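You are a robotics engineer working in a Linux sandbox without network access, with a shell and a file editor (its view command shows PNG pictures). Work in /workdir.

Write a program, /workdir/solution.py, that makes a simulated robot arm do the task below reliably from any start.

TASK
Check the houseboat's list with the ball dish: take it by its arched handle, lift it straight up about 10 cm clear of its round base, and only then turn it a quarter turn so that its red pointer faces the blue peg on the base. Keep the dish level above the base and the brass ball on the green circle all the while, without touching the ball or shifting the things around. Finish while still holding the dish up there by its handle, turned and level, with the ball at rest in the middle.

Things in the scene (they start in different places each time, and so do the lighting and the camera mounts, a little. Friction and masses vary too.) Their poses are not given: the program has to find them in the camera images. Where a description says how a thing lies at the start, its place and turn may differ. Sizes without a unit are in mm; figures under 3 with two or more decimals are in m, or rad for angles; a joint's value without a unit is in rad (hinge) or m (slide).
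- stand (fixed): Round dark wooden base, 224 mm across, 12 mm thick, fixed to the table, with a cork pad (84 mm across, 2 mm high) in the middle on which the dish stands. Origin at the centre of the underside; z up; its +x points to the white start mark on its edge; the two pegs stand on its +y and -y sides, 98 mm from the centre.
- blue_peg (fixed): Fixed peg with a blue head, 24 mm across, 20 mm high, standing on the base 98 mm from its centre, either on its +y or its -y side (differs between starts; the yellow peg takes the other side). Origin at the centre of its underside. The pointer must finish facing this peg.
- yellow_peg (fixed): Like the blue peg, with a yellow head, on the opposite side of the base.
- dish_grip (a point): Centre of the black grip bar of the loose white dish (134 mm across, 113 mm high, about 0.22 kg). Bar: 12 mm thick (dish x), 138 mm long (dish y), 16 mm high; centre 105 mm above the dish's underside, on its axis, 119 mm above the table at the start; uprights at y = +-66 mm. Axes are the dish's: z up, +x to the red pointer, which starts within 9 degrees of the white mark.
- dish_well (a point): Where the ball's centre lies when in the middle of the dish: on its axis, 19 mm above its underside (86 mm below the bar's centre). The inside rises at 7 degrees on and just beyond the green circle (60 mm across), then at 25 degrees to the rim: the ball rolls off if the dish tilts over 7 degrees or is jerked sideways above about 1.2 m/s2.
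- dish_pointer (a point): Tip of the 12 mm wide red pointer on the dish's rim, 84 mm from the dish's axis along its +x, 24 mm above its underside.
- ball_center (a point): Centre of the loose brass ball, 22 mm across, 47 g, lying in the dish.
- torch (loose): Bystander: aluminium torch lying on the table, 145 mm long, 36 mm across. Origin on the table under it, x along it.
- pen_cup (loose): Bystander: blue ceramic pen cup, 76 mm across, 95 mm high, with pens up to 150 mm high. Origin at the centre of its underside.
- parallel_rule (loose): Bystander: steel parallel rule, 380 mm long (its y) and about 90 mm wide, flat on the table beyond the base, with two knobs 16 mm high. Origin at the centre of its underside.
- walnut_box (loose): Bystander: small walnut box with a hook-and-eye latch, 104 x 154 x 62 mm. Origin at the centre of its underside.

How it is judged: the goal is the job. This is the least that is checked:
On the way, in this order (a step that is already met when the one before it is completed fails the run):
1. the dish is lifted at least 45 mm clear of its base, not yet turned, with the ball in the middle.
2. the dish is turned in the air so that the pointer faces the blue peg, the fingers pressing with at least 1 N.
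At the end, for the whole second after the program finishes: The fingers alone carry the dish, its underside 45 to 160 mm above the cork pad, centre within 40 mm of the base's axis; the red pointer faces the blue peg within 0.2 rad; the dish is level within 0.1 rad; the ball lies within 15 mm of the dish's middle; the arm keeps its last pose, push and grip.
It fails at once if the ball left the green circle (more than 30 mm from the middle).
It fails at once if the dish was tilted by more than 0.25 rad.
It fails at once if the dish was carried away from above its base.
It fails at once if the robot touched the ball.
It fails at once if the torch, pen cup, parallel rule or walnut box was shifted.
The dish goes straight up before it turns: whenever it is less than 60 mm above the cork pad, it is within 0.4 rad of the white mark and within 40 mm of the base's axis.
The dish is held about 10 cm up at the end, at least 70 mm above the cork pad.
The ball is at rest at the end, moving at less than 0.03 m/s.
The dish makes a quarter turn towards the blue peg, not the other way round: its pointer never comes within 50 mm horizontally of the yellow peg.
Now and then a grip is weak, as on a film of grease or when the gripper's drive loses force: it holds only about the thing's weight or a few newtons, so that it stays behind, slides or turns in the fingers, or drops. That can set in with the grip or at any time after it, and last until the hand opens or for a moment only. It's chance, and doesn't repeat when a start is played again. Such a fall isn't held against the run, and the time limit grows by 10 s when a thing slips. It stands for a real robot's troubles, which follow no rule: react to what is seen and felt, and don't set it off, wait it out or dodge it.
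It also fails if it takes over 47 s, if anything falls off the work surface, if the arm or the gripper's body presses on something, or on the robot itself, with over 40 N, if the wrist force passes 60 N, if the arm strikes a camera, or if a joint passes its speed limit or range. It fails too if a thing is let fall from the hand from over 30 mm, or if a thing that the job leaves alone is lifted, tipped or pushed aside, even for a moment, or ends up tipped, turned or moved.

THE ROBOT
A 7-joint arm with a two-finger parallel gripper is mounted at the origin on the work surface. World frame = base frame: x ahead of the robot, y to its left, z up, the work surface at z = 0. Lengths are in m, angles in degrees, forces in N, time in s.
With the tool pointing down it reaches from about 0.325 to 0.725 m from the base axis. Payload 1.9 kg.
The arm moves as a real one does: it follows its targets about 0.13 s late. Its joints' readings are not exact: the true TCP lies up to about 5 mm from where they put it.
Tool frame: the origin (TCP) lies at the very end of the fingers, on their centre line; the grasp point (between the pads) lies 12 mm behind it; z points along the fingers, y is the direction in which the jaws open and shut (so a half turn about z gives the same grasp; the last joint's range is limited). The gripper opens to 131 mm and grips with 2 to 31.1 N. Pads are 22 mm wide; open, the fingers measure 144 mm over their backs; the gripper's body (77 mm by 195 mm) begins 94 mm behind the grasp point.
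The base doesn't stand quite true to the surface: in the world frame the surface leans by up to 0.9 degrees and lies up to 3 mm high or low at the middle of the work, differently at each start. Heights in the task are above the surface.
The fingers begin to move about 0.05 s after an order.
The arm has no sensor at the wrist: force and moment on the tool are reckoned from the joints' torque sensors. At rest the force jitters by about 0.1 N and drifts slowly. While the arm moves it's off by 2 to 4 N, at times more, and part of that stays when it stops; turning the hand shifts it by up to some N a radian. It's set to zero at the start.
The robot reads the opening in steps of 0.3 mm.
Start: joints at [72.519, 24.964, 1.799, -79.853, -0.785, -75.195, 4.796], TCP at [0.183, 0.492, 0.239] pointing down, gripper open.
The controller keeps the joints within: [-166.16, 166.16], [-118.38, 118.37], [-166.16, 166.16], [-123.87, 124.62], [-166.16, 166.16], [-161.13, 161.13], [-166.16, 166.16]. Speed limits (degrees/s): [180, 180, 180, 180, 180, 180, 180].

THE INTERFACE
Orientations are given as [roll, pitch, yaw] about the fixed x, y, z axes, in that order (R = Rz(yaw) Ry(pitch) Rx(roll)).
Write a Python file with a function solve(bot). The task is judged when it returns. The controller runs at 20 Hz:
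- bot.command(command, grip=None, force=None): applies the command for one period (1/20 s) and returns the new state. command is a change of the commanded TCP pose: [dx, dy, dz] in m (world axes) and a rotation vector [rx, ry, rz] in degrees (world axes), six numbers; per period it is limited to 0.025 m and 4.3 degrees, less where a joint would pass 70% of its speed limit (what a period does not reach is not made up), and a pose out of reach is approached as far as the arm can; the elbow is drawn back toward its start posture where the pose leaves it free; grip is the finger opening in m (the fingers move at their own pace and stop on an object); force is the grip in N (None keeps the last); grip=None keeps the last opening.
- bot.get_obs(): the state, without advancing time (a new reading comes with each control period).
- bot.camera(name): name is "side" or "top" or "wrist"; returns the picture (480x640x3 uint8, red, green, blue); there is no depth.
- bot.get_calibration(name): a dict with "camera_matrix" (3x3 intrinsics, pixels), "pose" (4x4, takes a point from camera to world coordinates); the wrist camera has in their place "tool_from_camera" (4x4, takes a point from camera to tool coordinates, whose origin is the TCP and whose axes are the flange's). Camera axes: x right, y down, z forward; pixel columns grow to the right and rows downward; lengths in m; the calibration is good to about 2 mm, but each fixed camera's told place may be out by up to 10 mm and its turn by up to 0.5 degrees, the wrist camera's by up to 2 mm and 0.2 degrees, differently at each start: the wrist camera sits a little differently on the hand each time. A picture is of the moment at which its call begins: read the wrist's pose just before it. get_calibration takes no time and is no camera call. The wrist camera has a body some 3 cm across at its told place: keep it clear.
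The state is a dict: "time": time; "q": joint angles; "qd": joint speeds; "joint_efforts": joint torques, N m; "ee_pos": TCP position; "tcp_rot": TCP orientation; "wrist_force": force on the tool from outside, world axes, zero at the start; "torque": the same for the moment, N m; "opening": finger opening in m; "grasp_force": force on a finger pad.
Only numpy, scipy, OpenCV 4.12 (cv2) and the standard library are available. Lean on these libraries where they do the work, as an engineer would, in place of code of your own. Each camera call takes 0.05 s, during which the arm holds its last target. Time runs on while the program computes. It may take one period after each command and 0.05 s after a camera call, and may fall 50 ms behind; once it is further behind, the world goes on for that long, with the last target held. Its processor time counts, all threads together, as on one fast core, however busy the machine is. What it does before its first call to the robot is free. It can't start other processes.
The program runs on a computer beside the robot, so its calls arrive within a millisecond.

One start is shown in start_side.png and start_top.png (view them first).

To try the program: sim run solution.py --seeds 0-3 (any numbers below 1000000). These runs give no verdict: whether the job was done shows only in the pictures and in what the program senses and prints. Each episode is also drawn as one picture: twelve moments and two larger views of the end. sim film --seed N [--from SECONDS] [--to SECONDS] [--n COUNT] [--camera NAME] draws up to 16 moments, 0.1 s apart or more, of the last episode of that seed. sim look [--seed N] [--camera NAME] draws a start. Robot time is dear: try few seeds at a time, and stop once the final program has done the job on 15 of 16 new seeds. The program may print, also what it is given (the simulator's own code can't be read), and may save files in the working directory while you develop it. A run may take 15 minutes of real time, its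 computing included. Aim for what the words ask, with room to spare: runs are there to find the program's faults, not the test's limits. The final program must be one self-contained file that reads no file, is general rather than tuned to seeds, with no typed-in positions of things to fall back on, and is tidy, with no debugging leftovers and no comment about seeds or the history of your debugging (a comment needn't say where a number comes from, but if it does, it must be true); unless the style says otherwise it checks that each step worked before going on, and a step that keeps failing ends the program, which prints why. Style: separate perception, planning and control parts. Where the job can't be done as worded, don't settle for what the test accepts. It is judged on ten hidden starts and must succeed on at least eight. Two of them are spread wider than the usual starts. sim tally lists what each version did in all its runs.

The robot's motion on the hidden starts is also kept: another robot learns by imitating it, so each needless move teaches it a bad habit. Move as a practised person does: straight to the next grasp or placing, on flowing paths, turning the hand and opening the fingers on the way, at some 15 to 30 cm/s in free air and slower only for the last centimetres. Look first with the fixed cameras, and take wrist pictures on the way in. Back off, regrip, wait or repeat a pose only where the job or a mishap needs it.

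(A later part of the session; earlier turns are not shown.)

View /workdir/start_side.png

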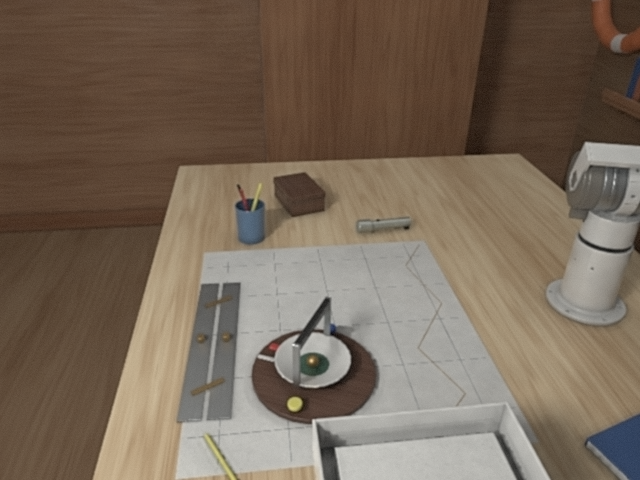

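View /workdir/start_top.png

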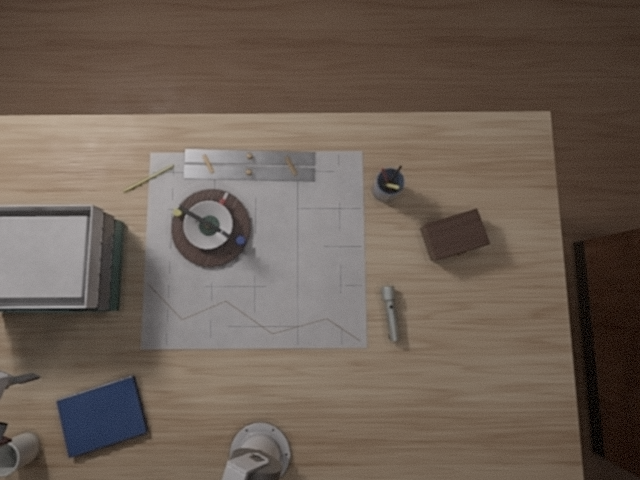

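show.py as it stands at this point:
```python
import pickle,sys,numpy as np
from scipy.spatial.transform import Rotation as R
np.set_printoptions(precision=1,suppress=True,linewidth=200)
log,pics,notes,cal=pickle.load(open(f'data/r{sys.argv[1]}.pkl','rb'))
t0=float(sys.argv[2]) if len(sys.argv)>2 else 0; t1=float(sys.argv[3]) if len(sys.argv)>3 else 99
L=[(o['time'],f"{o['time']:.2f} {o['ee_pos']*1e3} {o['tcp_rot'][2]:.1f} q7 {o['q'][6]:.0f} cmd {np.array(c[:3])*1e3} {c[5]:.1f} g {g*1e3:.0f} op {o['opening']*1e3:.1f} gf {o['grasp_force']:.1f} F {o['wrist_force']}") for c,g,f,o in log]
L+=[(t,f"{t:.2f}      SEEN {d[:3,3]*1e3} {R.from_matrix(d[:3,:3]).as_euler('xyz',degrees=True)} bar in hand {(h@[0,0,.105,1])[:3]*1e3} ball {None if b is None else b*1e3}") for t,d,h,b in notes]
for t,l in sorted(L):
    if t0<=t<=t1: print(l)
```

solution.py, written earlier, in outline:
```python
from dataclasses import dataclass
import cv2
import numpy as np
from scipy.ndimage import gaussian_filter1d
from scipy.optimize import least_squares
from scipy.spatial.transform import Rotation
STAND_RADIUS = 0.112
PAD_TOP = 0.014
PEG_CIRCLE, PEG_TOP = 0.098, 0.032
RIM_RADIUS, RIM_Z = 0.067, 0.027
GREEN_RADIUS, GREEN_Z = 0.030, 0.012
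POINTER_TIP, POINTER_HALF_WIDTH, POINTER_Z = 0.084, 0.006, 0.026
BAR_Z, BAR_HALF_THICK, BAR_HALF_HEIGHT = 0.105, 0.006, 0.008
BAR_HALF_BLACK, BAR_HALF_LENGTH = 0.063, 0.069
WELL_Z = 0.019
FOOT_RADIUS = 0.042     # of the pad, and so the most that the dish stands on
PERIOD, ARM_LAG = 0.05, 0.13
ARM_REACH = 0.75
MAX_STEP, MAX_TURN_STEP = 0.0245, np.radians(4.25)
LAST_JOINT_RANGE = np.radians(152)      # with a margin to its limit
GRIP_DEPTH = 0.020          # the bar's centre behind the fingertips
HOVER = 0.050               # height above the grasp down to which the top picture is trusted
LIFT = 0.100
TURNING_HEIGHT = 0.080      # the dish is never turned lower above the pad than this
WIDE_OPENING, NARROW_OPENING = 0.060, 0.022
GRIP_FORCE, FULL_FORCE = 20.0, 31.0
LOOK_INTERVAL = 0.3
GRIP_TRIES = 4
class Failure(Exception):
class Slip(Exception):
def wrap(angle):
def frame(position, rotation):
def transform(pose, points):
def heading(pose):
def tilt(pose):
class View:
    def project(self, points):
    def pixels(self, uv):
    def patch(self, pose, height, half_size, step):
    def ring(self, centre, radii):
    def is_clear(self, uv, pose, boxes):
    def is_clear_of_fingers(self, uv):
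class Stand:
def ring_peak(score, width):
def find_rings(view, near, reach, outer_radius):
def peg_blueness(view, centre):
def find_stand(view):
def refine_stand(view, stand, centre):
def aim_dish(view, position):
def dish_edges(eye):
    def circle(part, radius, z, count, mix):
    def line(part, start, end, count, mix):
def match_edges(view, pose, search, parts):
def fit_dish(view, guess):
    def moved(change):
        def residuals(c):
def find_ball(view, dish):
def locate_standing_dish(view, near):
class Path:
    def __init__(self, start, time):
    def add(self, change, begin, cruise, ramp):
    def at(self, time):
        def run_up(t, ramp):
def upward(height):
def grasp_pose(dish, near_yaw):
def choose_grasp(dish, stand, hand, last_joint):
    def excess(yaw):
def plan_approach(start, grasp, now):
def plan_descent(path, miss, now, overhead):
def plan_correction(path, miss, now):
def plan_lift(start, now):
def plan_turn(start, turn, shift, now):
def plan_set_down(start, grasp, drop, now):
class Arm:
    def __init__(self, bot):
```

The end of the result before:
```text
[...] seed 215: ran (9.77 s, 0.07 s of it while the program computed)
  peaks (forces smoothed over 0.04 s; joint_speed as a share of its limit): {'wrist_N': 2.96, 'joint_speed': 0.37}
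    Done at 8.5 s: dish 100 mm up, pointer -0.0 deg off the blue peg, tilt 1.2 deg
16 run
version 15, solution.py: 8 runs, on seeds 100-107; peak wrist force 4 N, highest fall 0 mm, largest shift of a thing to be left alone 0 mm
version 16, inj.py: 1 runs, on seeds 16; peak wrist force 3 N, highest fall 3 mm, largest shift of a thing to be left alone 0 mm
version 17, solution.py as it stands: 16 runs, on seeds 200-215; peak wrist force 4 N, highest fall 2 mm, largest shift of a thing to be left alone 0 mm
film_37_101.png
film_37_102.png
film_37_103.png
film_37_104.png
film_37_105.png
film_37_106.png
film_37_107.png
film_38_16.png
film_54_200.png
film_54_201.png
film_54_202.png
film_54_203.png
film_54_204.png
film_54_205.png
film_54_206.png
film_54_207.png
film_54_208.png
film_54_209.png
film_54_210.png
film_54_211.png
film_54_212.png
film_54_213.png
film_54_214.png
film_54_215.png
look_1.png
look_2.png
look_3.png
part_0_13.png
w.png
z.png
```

```bash
cd /workdir; python3 - <<'E'
import cv2,numpy as np
I=[cv2.resize(cv2.imread(f'pics/film_54_{s}.png')[675:,:600],None,fx=.75,fy=.75,interpolation=cv2.INTER_AREA) for s in range(200,216)]
cv2.imwrite('pics/z.png',np.vstack([np.hstack(I[i:i+4]) for i in range(0,16,4)]))
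E
python3 show.py 364864 8.6 12.5 | awk 'NR%3==0||/SEEN/'; sim film --seed 212 --from 6 --to 13.5 --n 16 --camera side
```

View /workdir/pics/z.png

View /workdir/pics/film_54_212.png

```text
8.71 [ 570.5 -133.7  104.2] 80.8 q7 -89 cmd [0. 0. 0.] 0.0 g 12 op 15.1 gf 0.0 F [-2.7  0.1  0.5]
8.86      SEEN [ 571.  -135.8   19.2] [-1.2 -0.2 -9. ] bar in hand [  0.2   0.2 -20. ] ball [6.2 1.9]
9.01 [ 570.8 -133.8  104.1] 80.8 q7 -89 cmd [0.  0.  0.8] 0.0 g 0 op 11.8 gf 20.0 F [-0.6  0.7  0.5]
9.16 [ 568.7 -133.1  104.7] 80.8 q7 -89 cmd [0.  0.  5.3] 0.0 g 0 op 11.8 gf 20.0 F [ 0.9 -0.8 -1.2]
9.21      SEEN [ 568.2 -135.    19.5] [-1.2  0.2 -9. ] bar in hand [  0.2   0.1 -19.8] ball [6.3 2. ]
9.31 [ 570.  -133.6  114.3] 80.8 q7 -89 cmd [0. 0. 6.] 0.0 g 0 op 11.8 gf 20.0 F [ 0.8 -1.6 -1.6]
9.46 [ 570.2 -133.6  132. ] 80.8 q7 -89 cmd [ 0.   0.  11.2] 0.0 g 0 op 11.8 gf 14.9 F [ 1.  -0.3 -3.6]
9.51      SEEN [ 569.6 -135.6   45.4] [-1.2  0.3 -8.9] bar in hand [  0.1   0.2 -18.4] ball [6. 2.]
9.61 [ 571.1 -134.   153.8] 80.8 q7 -89 cmd [0.  0.  7.3] 0.0 g 0 op 11.8 gf 20.0 F [-0.1 -1.1 -3.5]
9.76 [ 570.8 -133.9  175.6] 80.8 q7 -89 cmd [0.  0.  7.9] 0.0 g 0 op 11.8 gf 20.0 F [ 0.3 -0.5 -2. ]
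9.81      SEEN [ 570.5 -136.1   82.9] [-1.3 -0.  -8.9] bar in hand [  0.1   0.1 -12.3] ball [6.5 1.2]
9.91      SEEN [ 570.8 -136.3   95.6] [-1.3 -0.1 -9. ] bar in hand [  0.1   0.1 -12. ] ball [6.2 1. ]
10.06 [ 570.7 -133.7  190.6] 80.8 q7 -89 cmd [ 0.   0.  -5.4] 0.0 g 0 op 11.8 gf 31.0 F [-1.  -0.5 -2.4]
10.21      SEEN [ 571.4 -136.1   90.4] [-1.3 -0.1 -8.9] bar in hand [  0.1   0.2 -12.1] ball [6.  0.9]
10.36 [ 570.9 -134.3  152.7] 80.8 q7 -89 cmd [ 0.   0.  -7.1] 0.0 g 0 op 11.8 gf 31.0 F [-0.9 -0.6  0.3]
10.51      SEEN [ 569.1 -136.    43.2] [-1.3  0.3 -9. ] bar in hand [  0.1   0.2 -12.5] ball [6.3 1. ]
10.66 [ 570.3 -133.9  118.4] 80.8 q7 -89 cmd [ 0.   0.  -1.1] 0.0 g 0 op 11.8 gf 31.0 F [ 0.1 -0.4 -0.8]
10.81      SEEN [ 570.2 -136.    22.8] [-1.3  0.1 -8.9] bar in hand [  0.2   0.2 -12.5] ball [7.2 1.8]
10.96 [ 570.7 -133.9  113.5] 80.8 q7 -89 cmd [0. 0. 0.] 0.0 g 0 op 11.8 gf 31.0 F [-1.7  0.5  0.2]
11.11 [ 570.9 -134.2  113.8] 80.8 q7 -89 cmd [0. 0. 0.] 0.0 g 60 op 16.4 gf 0.0 F [-1.3 -0.2 -0.7]
11.21      SEEN [ 570.2 -136.2   19.3] [-1.1 -0.2 -9. ] bar in hand [  0.2  -1.  -10. ] ball [6. 1.]
11.26 [ 570.9 -133.5  113.5] 80.8 q7 -89 cmd [0. 0. 0.] 0.0 g 60 op 45.8 gf 0.0 F [ 0.3 -0.5  0.2]
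11.41      SEEN [ 570.2 -136.1   19.1] [-1.1 -0.2 -9. ] bar in hand [ -0.7  -0.9 -10.4] ball [5.8 0.6]
11.51      SEEN [ 570.2 -136.1   19.1] [-1.1 -0.2 -9.1] bar in hand [ -0.5  -0.5 -10.7] ball [6.2 0.7]
11.56 [ 570.7 -133.7  113.3] 80.8 q7 -89 cmd [-0.2 -0.1 -0. ] 0.0 g 60 op 60.0 gf 0.0 F [ 0.3 -0.4  0.4]
11.71 [ 570.2 -134.   112.7] 80.8 q7 -89 cmd [-0.1 -0.  -1. ] 0.0 g 60 op 60.0 gf 0.0 F [-0.4 -0.6 -0.5]
11.81      SEEN [ 570.2 -136.1   19.1] [-1.1 -0.3 -9. ] bar in hand [  0.1  -0.1 -11.8] ball [6.3 0.7]
11.86 [ 570.  -134.2  110.2] 80.9 q7 -89 cmd [ 0.   0.  -2.1] -0.0 g 60 op 60.0 gf 0.0 F [-0.2 -2.2  0. ]
12.01 [ 569.8 -134.1  106.4] 80.9 q7 -89 cmd [-0.   0.1 -0.5] 0.0 g 22 op 46.6 gf 0.0 F [-1.1 -0.9  1.7]
12.11      SEEN [ 570.2 -136.1   18.7] [-1.1 -0.3 -9.1] bar in hand [  0.1   0.4 -18.4] ball [6.2 0.7]
12.16 [ 569.7 -133.8  104.3] 81.0 q7 -89 cmd [-0.  0. -0.] 0.0 g 22 op 23.8 gf 0.0 F [-0.6  0.3  1.6]
12.31 [ 569.8 -133.9  104.3] 81.0 q7 -89 cmd [0. 0. 0.] 0.0 g 18 op 20.8 gf 0.0 F [-1.3  0.4  1.7]
12.46 [ 569.8 -133.8  104.2] 81.0 q7 -89 cmd [0. 0. 0.] 0.0 g 12 op 15.1 gf 0.0 F [-1.4  0.4  2.1]
picture: /workdir/pics/part_1_212.png
```

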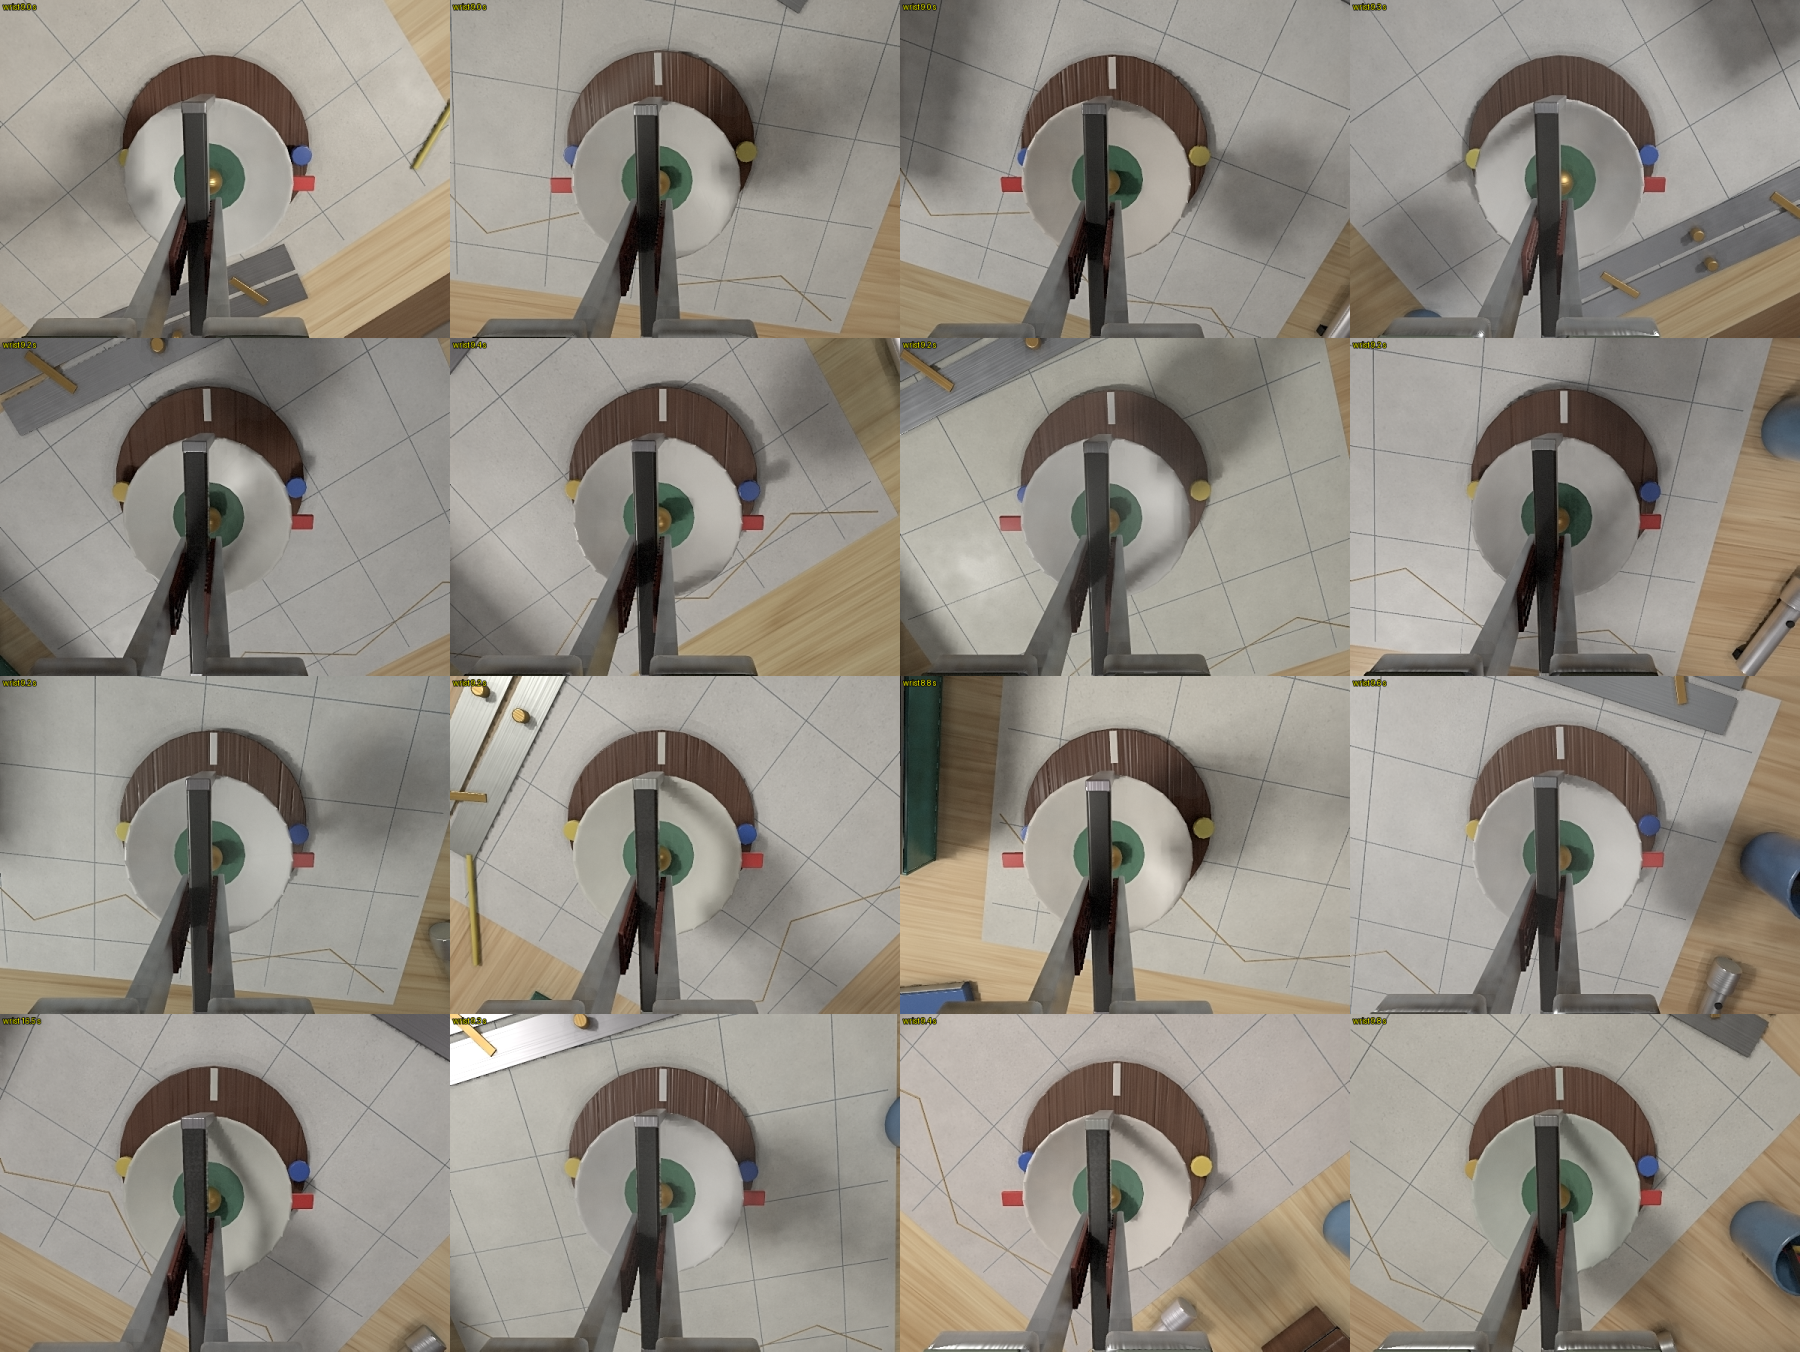

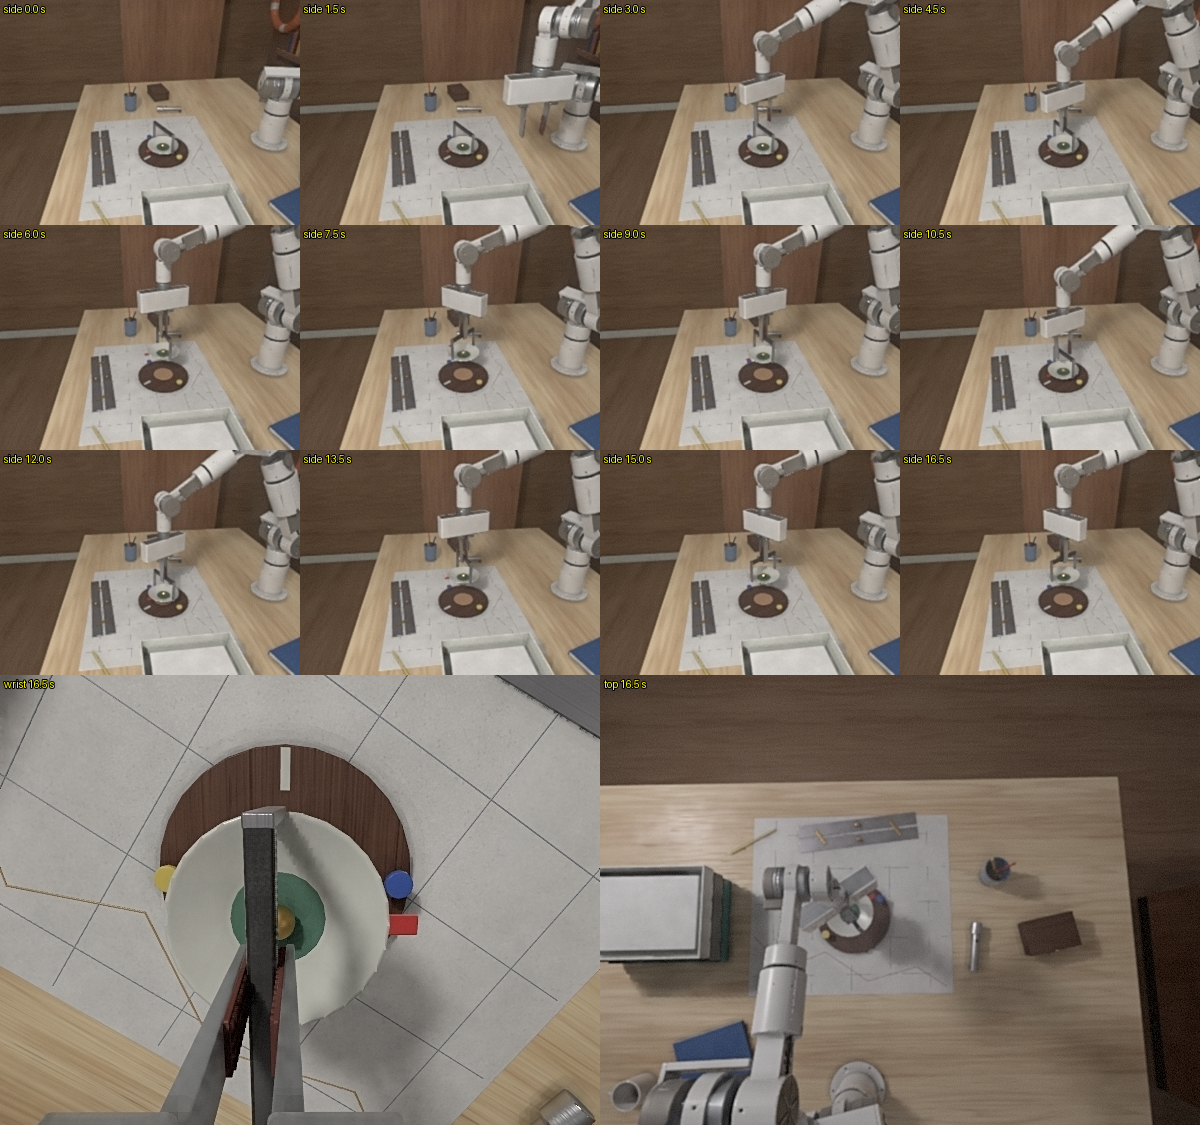

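```bash
cd /workdir; sim film --seed 212 --from 5.6 --to 8.9 --n 12 --camera wrist | tee o1; python3 - <<'E'
import cv2,numpy as np
im=cv2.imread(open('o1').read().split()[-1]);print(im.shape)
w=im.shape[1]//4;h=w*3//4
for i in range(12):
    t=im[i//4*h:(i//4+1)*h,i%4*w:(i%4+1)*w].astype(float)
    r=np.clip((t[...,2]-t[...,1]-50)/40,0,1); r[:int(h*.45)]=0; r[int(h*.65):]=0; r[:,:int(w*.55)]=0; r[:,int(w*.75):]=0
    y,x=np.mgrid[:h,:w];print(round(5.6+.3*i,1),round((r*x).sum()/r.sum()*640/w,1),round((r*y).sum()/r.sum()*640/w,1))
E
rm -rf __pycache__; grep -n -i -e seed -e pickle -e 'open(' solution.py
```

```text
picture: /workdir/pics/part_2_212.png
(675, 1200, 3)
5.6 425.3 261.8
5.9 425.2 261.8
6.2 425.1 262.1
6.5 425.0 262.0
6.8 425.1 261.5
7.1 425.2 262.1
7.4 425.1 261.9
7.7 425.2 262.3
8.0 425.1 261.7
8.3 425.1 262.1
8.6 425.2 262.1
8.9 425.3 261.6
```

```bash
cd /workdir; cat solution.py wrap.txt > dev.py; sim run dev.py --seeds 212-212 | tee o1; K=$(awk '/log/{print $2}' o1); python3 show.py $K 3 8.5 | grep SEEN; cat > t7.py <<'E'
import pickle,sys,numpy as np,cv2
import solution as S; from scipy.spatial.transform import Rotation
log,pics,notes,cal=pickle.load(open(f'data/r{sys.argv[1]}.pkl','rb'));c=cal['wrist']
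N=[n for n in notes if 4<n[0]<8.3];z=[S.transform(n[2],[0,0,.105])[2] for n in N]
held=[(o,im) for n,o,im in pics if .009<o['opening']<.013];out=[]
for t in (held[0][0]['time']+.05,max((n for n in N if n[0]>held[0][0]['time']),key=lambda n:np.linalg.norm(S.transform(n[2],[0,0,.105])-[0,0,-.02]))[0]):
    o,im=min(held,key=lambda x:abs(x[0]['time']+.05-t));d=min(notes,key=lambda x:abs(x[0]-t))[1]
    tool=S.frame(o['ee_pos'],Rotation.from_euler('xyz',o['tcp_rot'],degrees=True));v=S.View(im,c['camera_matrix'],tool@c['tool_from_camera'],tool,o['opening'])
    P,Nn,F,names=S.match_edges(v,d,4,('rim','green','bar','pointer'))
    z=cv2.resize(im,None,fx=3,fy=3,interpolation=cv2.INTER_CUBIC)
    for p in v.project(S.transform(d,P)): cv2.circle(z,tuple(np.round(p*3+1).astype(int)),2,(0,0,255),-1)
    for p,n in zip(F,Nn): cv2.circle(z,tuple(np.round(p*3+1).astype(int)),2,(255,0,0) if np.linalg.norm(n)>.5 else (255,255,0),-1)
    out.append(z[300:1300,450:1400])
cv2.imwrite('pics/z.png',np.hstack(out)[:,:,::-1])
E
python3 t7.py $K
```

View /workdir/pics/z.png

```text
seed 212: ran (11.56 s, 0.11 s of it while the program computed)
  peaks (forces smoothed over 0.04 s; joint_speed as a share of its limit): {'wrist_N': 3.0, 'joint_speed': 0.35}
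  printed:
    4.7 s: the dish has left the fingers; taking a fresh grip
    Done at 10.3 s: dish 100 mm up, pointer 0.2 deg off the blue peg, tilt 1.7 deg
    log 367770
seed 212 drawn, picture: /workdir/pics/film_55_212.png
1 run
3.06      SEEN [511.    7.3  16.3] [-1.5 -0.8 27.9] bar in hand [ 1.8 -0.7 25.4] ball [6.1 0.8]
3.36      SEEN [510.7   7.4  16.8] [-1.6 -0.6 27.8] bar in hand [ 0.8 -0.3 -7. ] ball [6.2 0.6]
4.01      SEEN [510.3   7.2  17.4] [-1.7 -0.7 28.2] bar in hand [  0.2  -0.7 -20.1] ball [5.8 2.4]
4.36      SEEN [508.4   6.4  17.9] [-1.7 -0.3 28.4] bar in hand [  0.   -0.6 -18.8] ball [5.9 2.4]
4.86      SEEN [507.4   5.8  17.5] [-1.6 -0.9 28.6] bar in hand [ 1.1 -4.8 29.1] ball [5.5 0.7]
5.06      SEEN [507.7   5.8  17.4] [-1.5 -0.7 28.3] bar in hand [ 0.1 -3.  28.8] ball [5.5 0.5]
5.16      SEEN [507.8   5.9  17.6] [-1.5 -0.7 28.4] bar in hand [-0.  -3.2 28.6] ball [5.5 0.6]
5.46      SEEN [507.7   5.8  17.5] [-1.5 -0.8 28.5] bar in hand [ 0.2 -1.3 28. ] ball [5.9 0.7]
5.76      SEEN [507.6   5.9  16.6] [-1.5 -0.6 28.3] bar in hand [ 0.1  0.1 13.6] ball [6.1 0.6]
6.06      SEEN [507.6   6.   16.8] [-1.6 -0.6 28.3] bar in hand [ -0.    0.8 -11.4] ball [6.6 0.4]
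6.66      SEEN [507.5   5.8  17.3] [-1.7 -0.6 28.7] bar in hand [  0.1  -0.6 -19.7] ball [5.8 2.3]
7.01      SEEN [503.8   5.   18. ] [-1.5 -0.1 28.6] bar in hand [  0.   -0.6 -19.7] ball [6.1 2.4]
7.31      SEEN [506.    5.1  45. ] [-1.7 -0.5 28.8] bar in hand [  0.1  -0.8 -19.7] ball [5.4 2.8]
7.61      SEEN [506.8   5.   88.2] [-1.8 -0.5 28.5] bar in hand [  0.1  -0.6 -19.4] ball [5.7 2.5]
7.91      SEEN [506.7   5.2 113.8] [-1.7 -0.5 28.5] bar in hand [  0.   -0.6 -19. ] ball [5.8 2.4]
8.26      SEEN [506.3   5.2 116.4] [-1.6 -0.4 27.8] bar in hand [  0.   -0.6 -19.1] ball [5.8 2.4]
```

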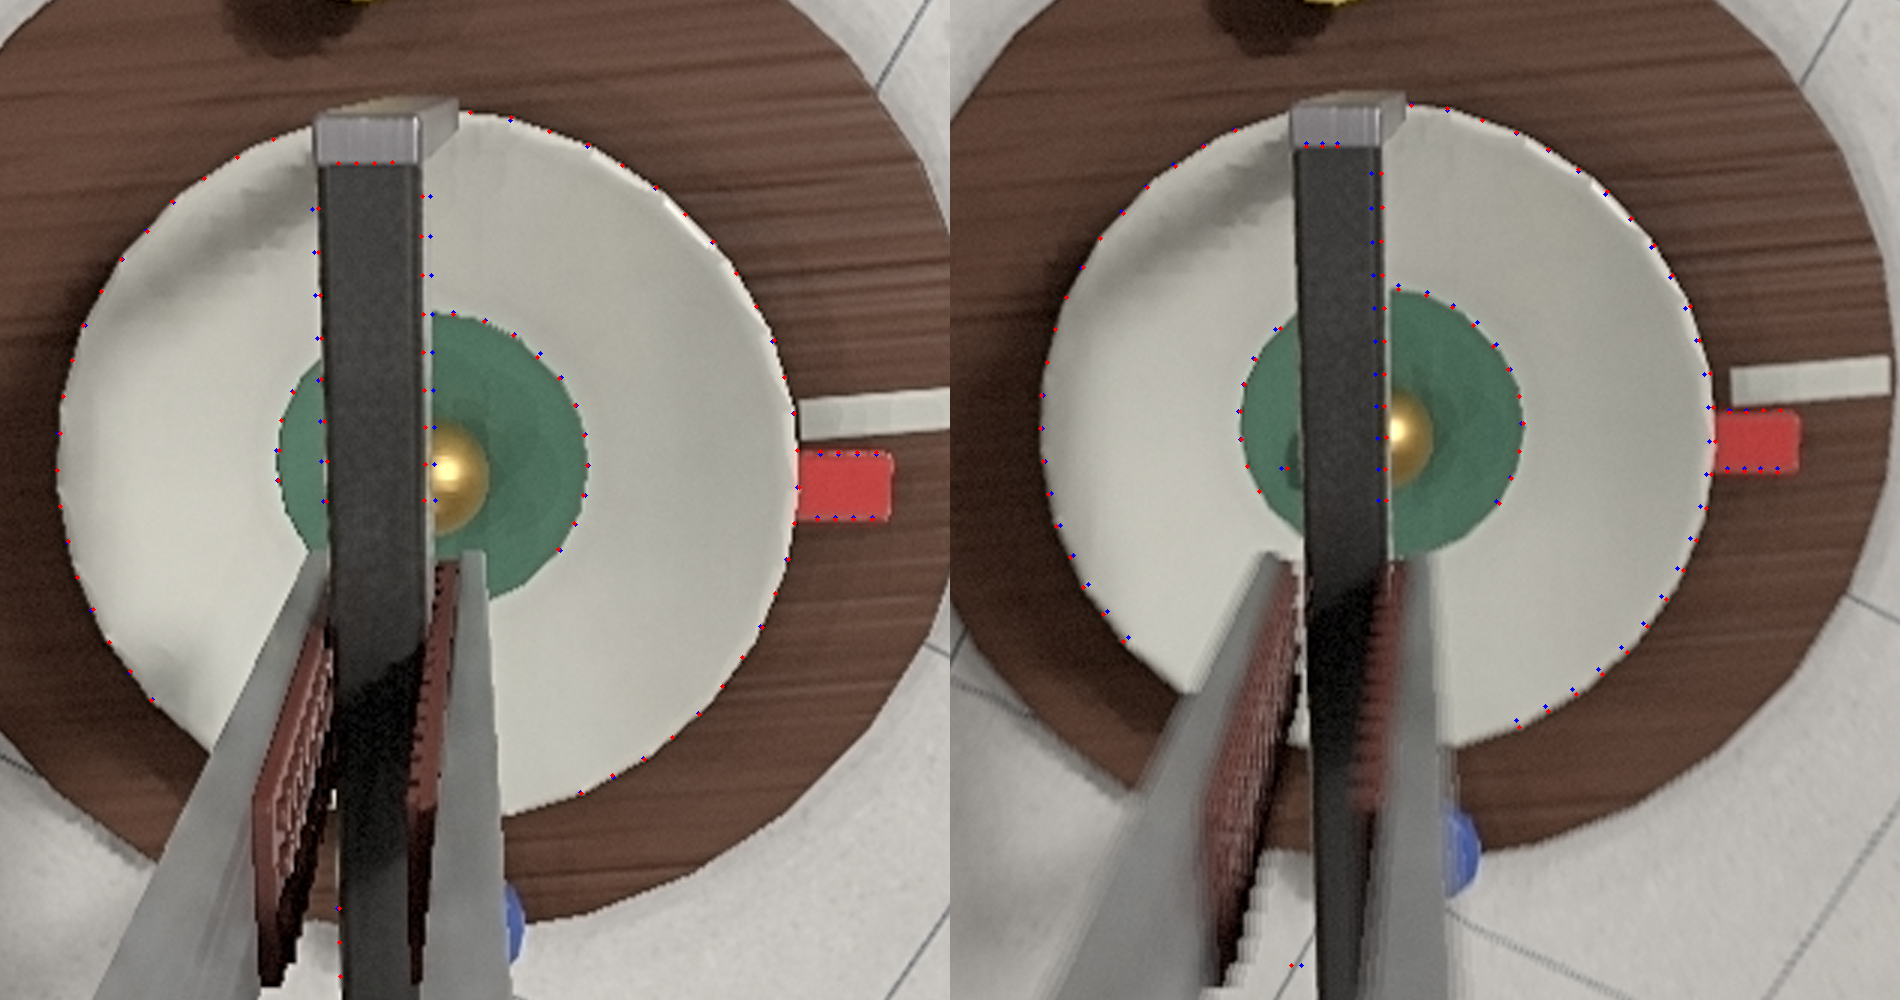

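```bash
cd /workdir; python3 show.py 367770 8.2 | grep SEEN; sim film --seed 212 --from 6.8 --to 10.1 --n 12 --camera wrist | tee o1; python3 - <<'E'
import cv2,numpy as np
im=cv2.imread(open('o1').read().split()[-1])
w=im.shape[1]//4;h=w*3//4
for i in range(12):
    t=im[i//4*h:(i//4+1)*h,i%4*w:(i%4+1)*w].astype(float)
    r=np.clip((t[...,2]-t[...,1]-50)/40,0,1); r[:int(h*.45)]=0; r[int(h*.65):]=0; r[:,:int(w*.55)]=0; r[:,int(w*.75):]=0
    y,x=np.mgrid[:h,:w];print(round(6.8+.3*i,1),round((r*x).sum()/r.sum()*640/w,1),round((r*y).sum()/r.sum()*640/w,1))
E
sim tally | tail -2
```

```text
8.26      SEEN [506.3   5.2 116.4] [-1.6 -0.4 27.8] bar in hand [  0.   -0.6 -19.1] ball [5.8 2.4]
8.56      SEEN [506.2   4.7 117.3] [-1.7 -0.4 18.4] bar in hand [  0.   -0.6 -19.1] ball [5.8 2.4]
8.86      SEEN [505.4   4.7 117.3] [-1.7 -0.5  2.3] bar in hand [  0.   -0.6 -19.2] ball [5.4 2.4]
9.16      SEEN [504.6   5.  117.4] [ -1.6  -0.4 -14.1] bar in hand [ -0.   -0.6 -19.4] ball [5.5 2.5]
9.46      SEEN [503.7   5.4 117.3] [ -1.6  -0.4 -30.6] bar in hand [  0.   -0.6 -19.3] ball [5.8 2.6]
9.76      SEEN [503.1   6.  116.9] [ -1.6  -0.4 -46.8] bar in hand [  0.   -0.6 -19. ] ball [5.4 2. ]
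10.06      SEEN [502.9   6.6 117.8] [ -1.6  -0.3 -54.8] bar in hand [  0.   -0.6 -19.9] ball [6.  2.3]
10.26      SEEN [502.6   6.4 117.2] [ -1.7  -0.3 -55.3] bar in hand [  0.1  -0.6 -19.6] ball [5.8 2.2]
picture: /workdir/pics/part_3_212.png
6.8 430.2 264.6
7.1 430.2 264.5
7.4 430.0 264.4
7.7 429.0 264.1
8.0 429.0 264.0
8.3 429.0 264.0
8.6 428.9 264.0
8.9 428.8 264.1
9.2 428.7 264.0
9.5 429.0 264.2
9.8 428.9 263.9
10.1 428.9 263.8
version 17, solution.py as it stands: 16 runs, on seeds 200-215; peak wrist force 4 N, highest fall 2 mm, largest shift of a thing to be left alone 0 mm
version 18, dev.py: 1 runs, on seeds 212; peak wrist force 3 N, highest fall 0 mm, largest shift of a thing to be left alone 0 mm
```

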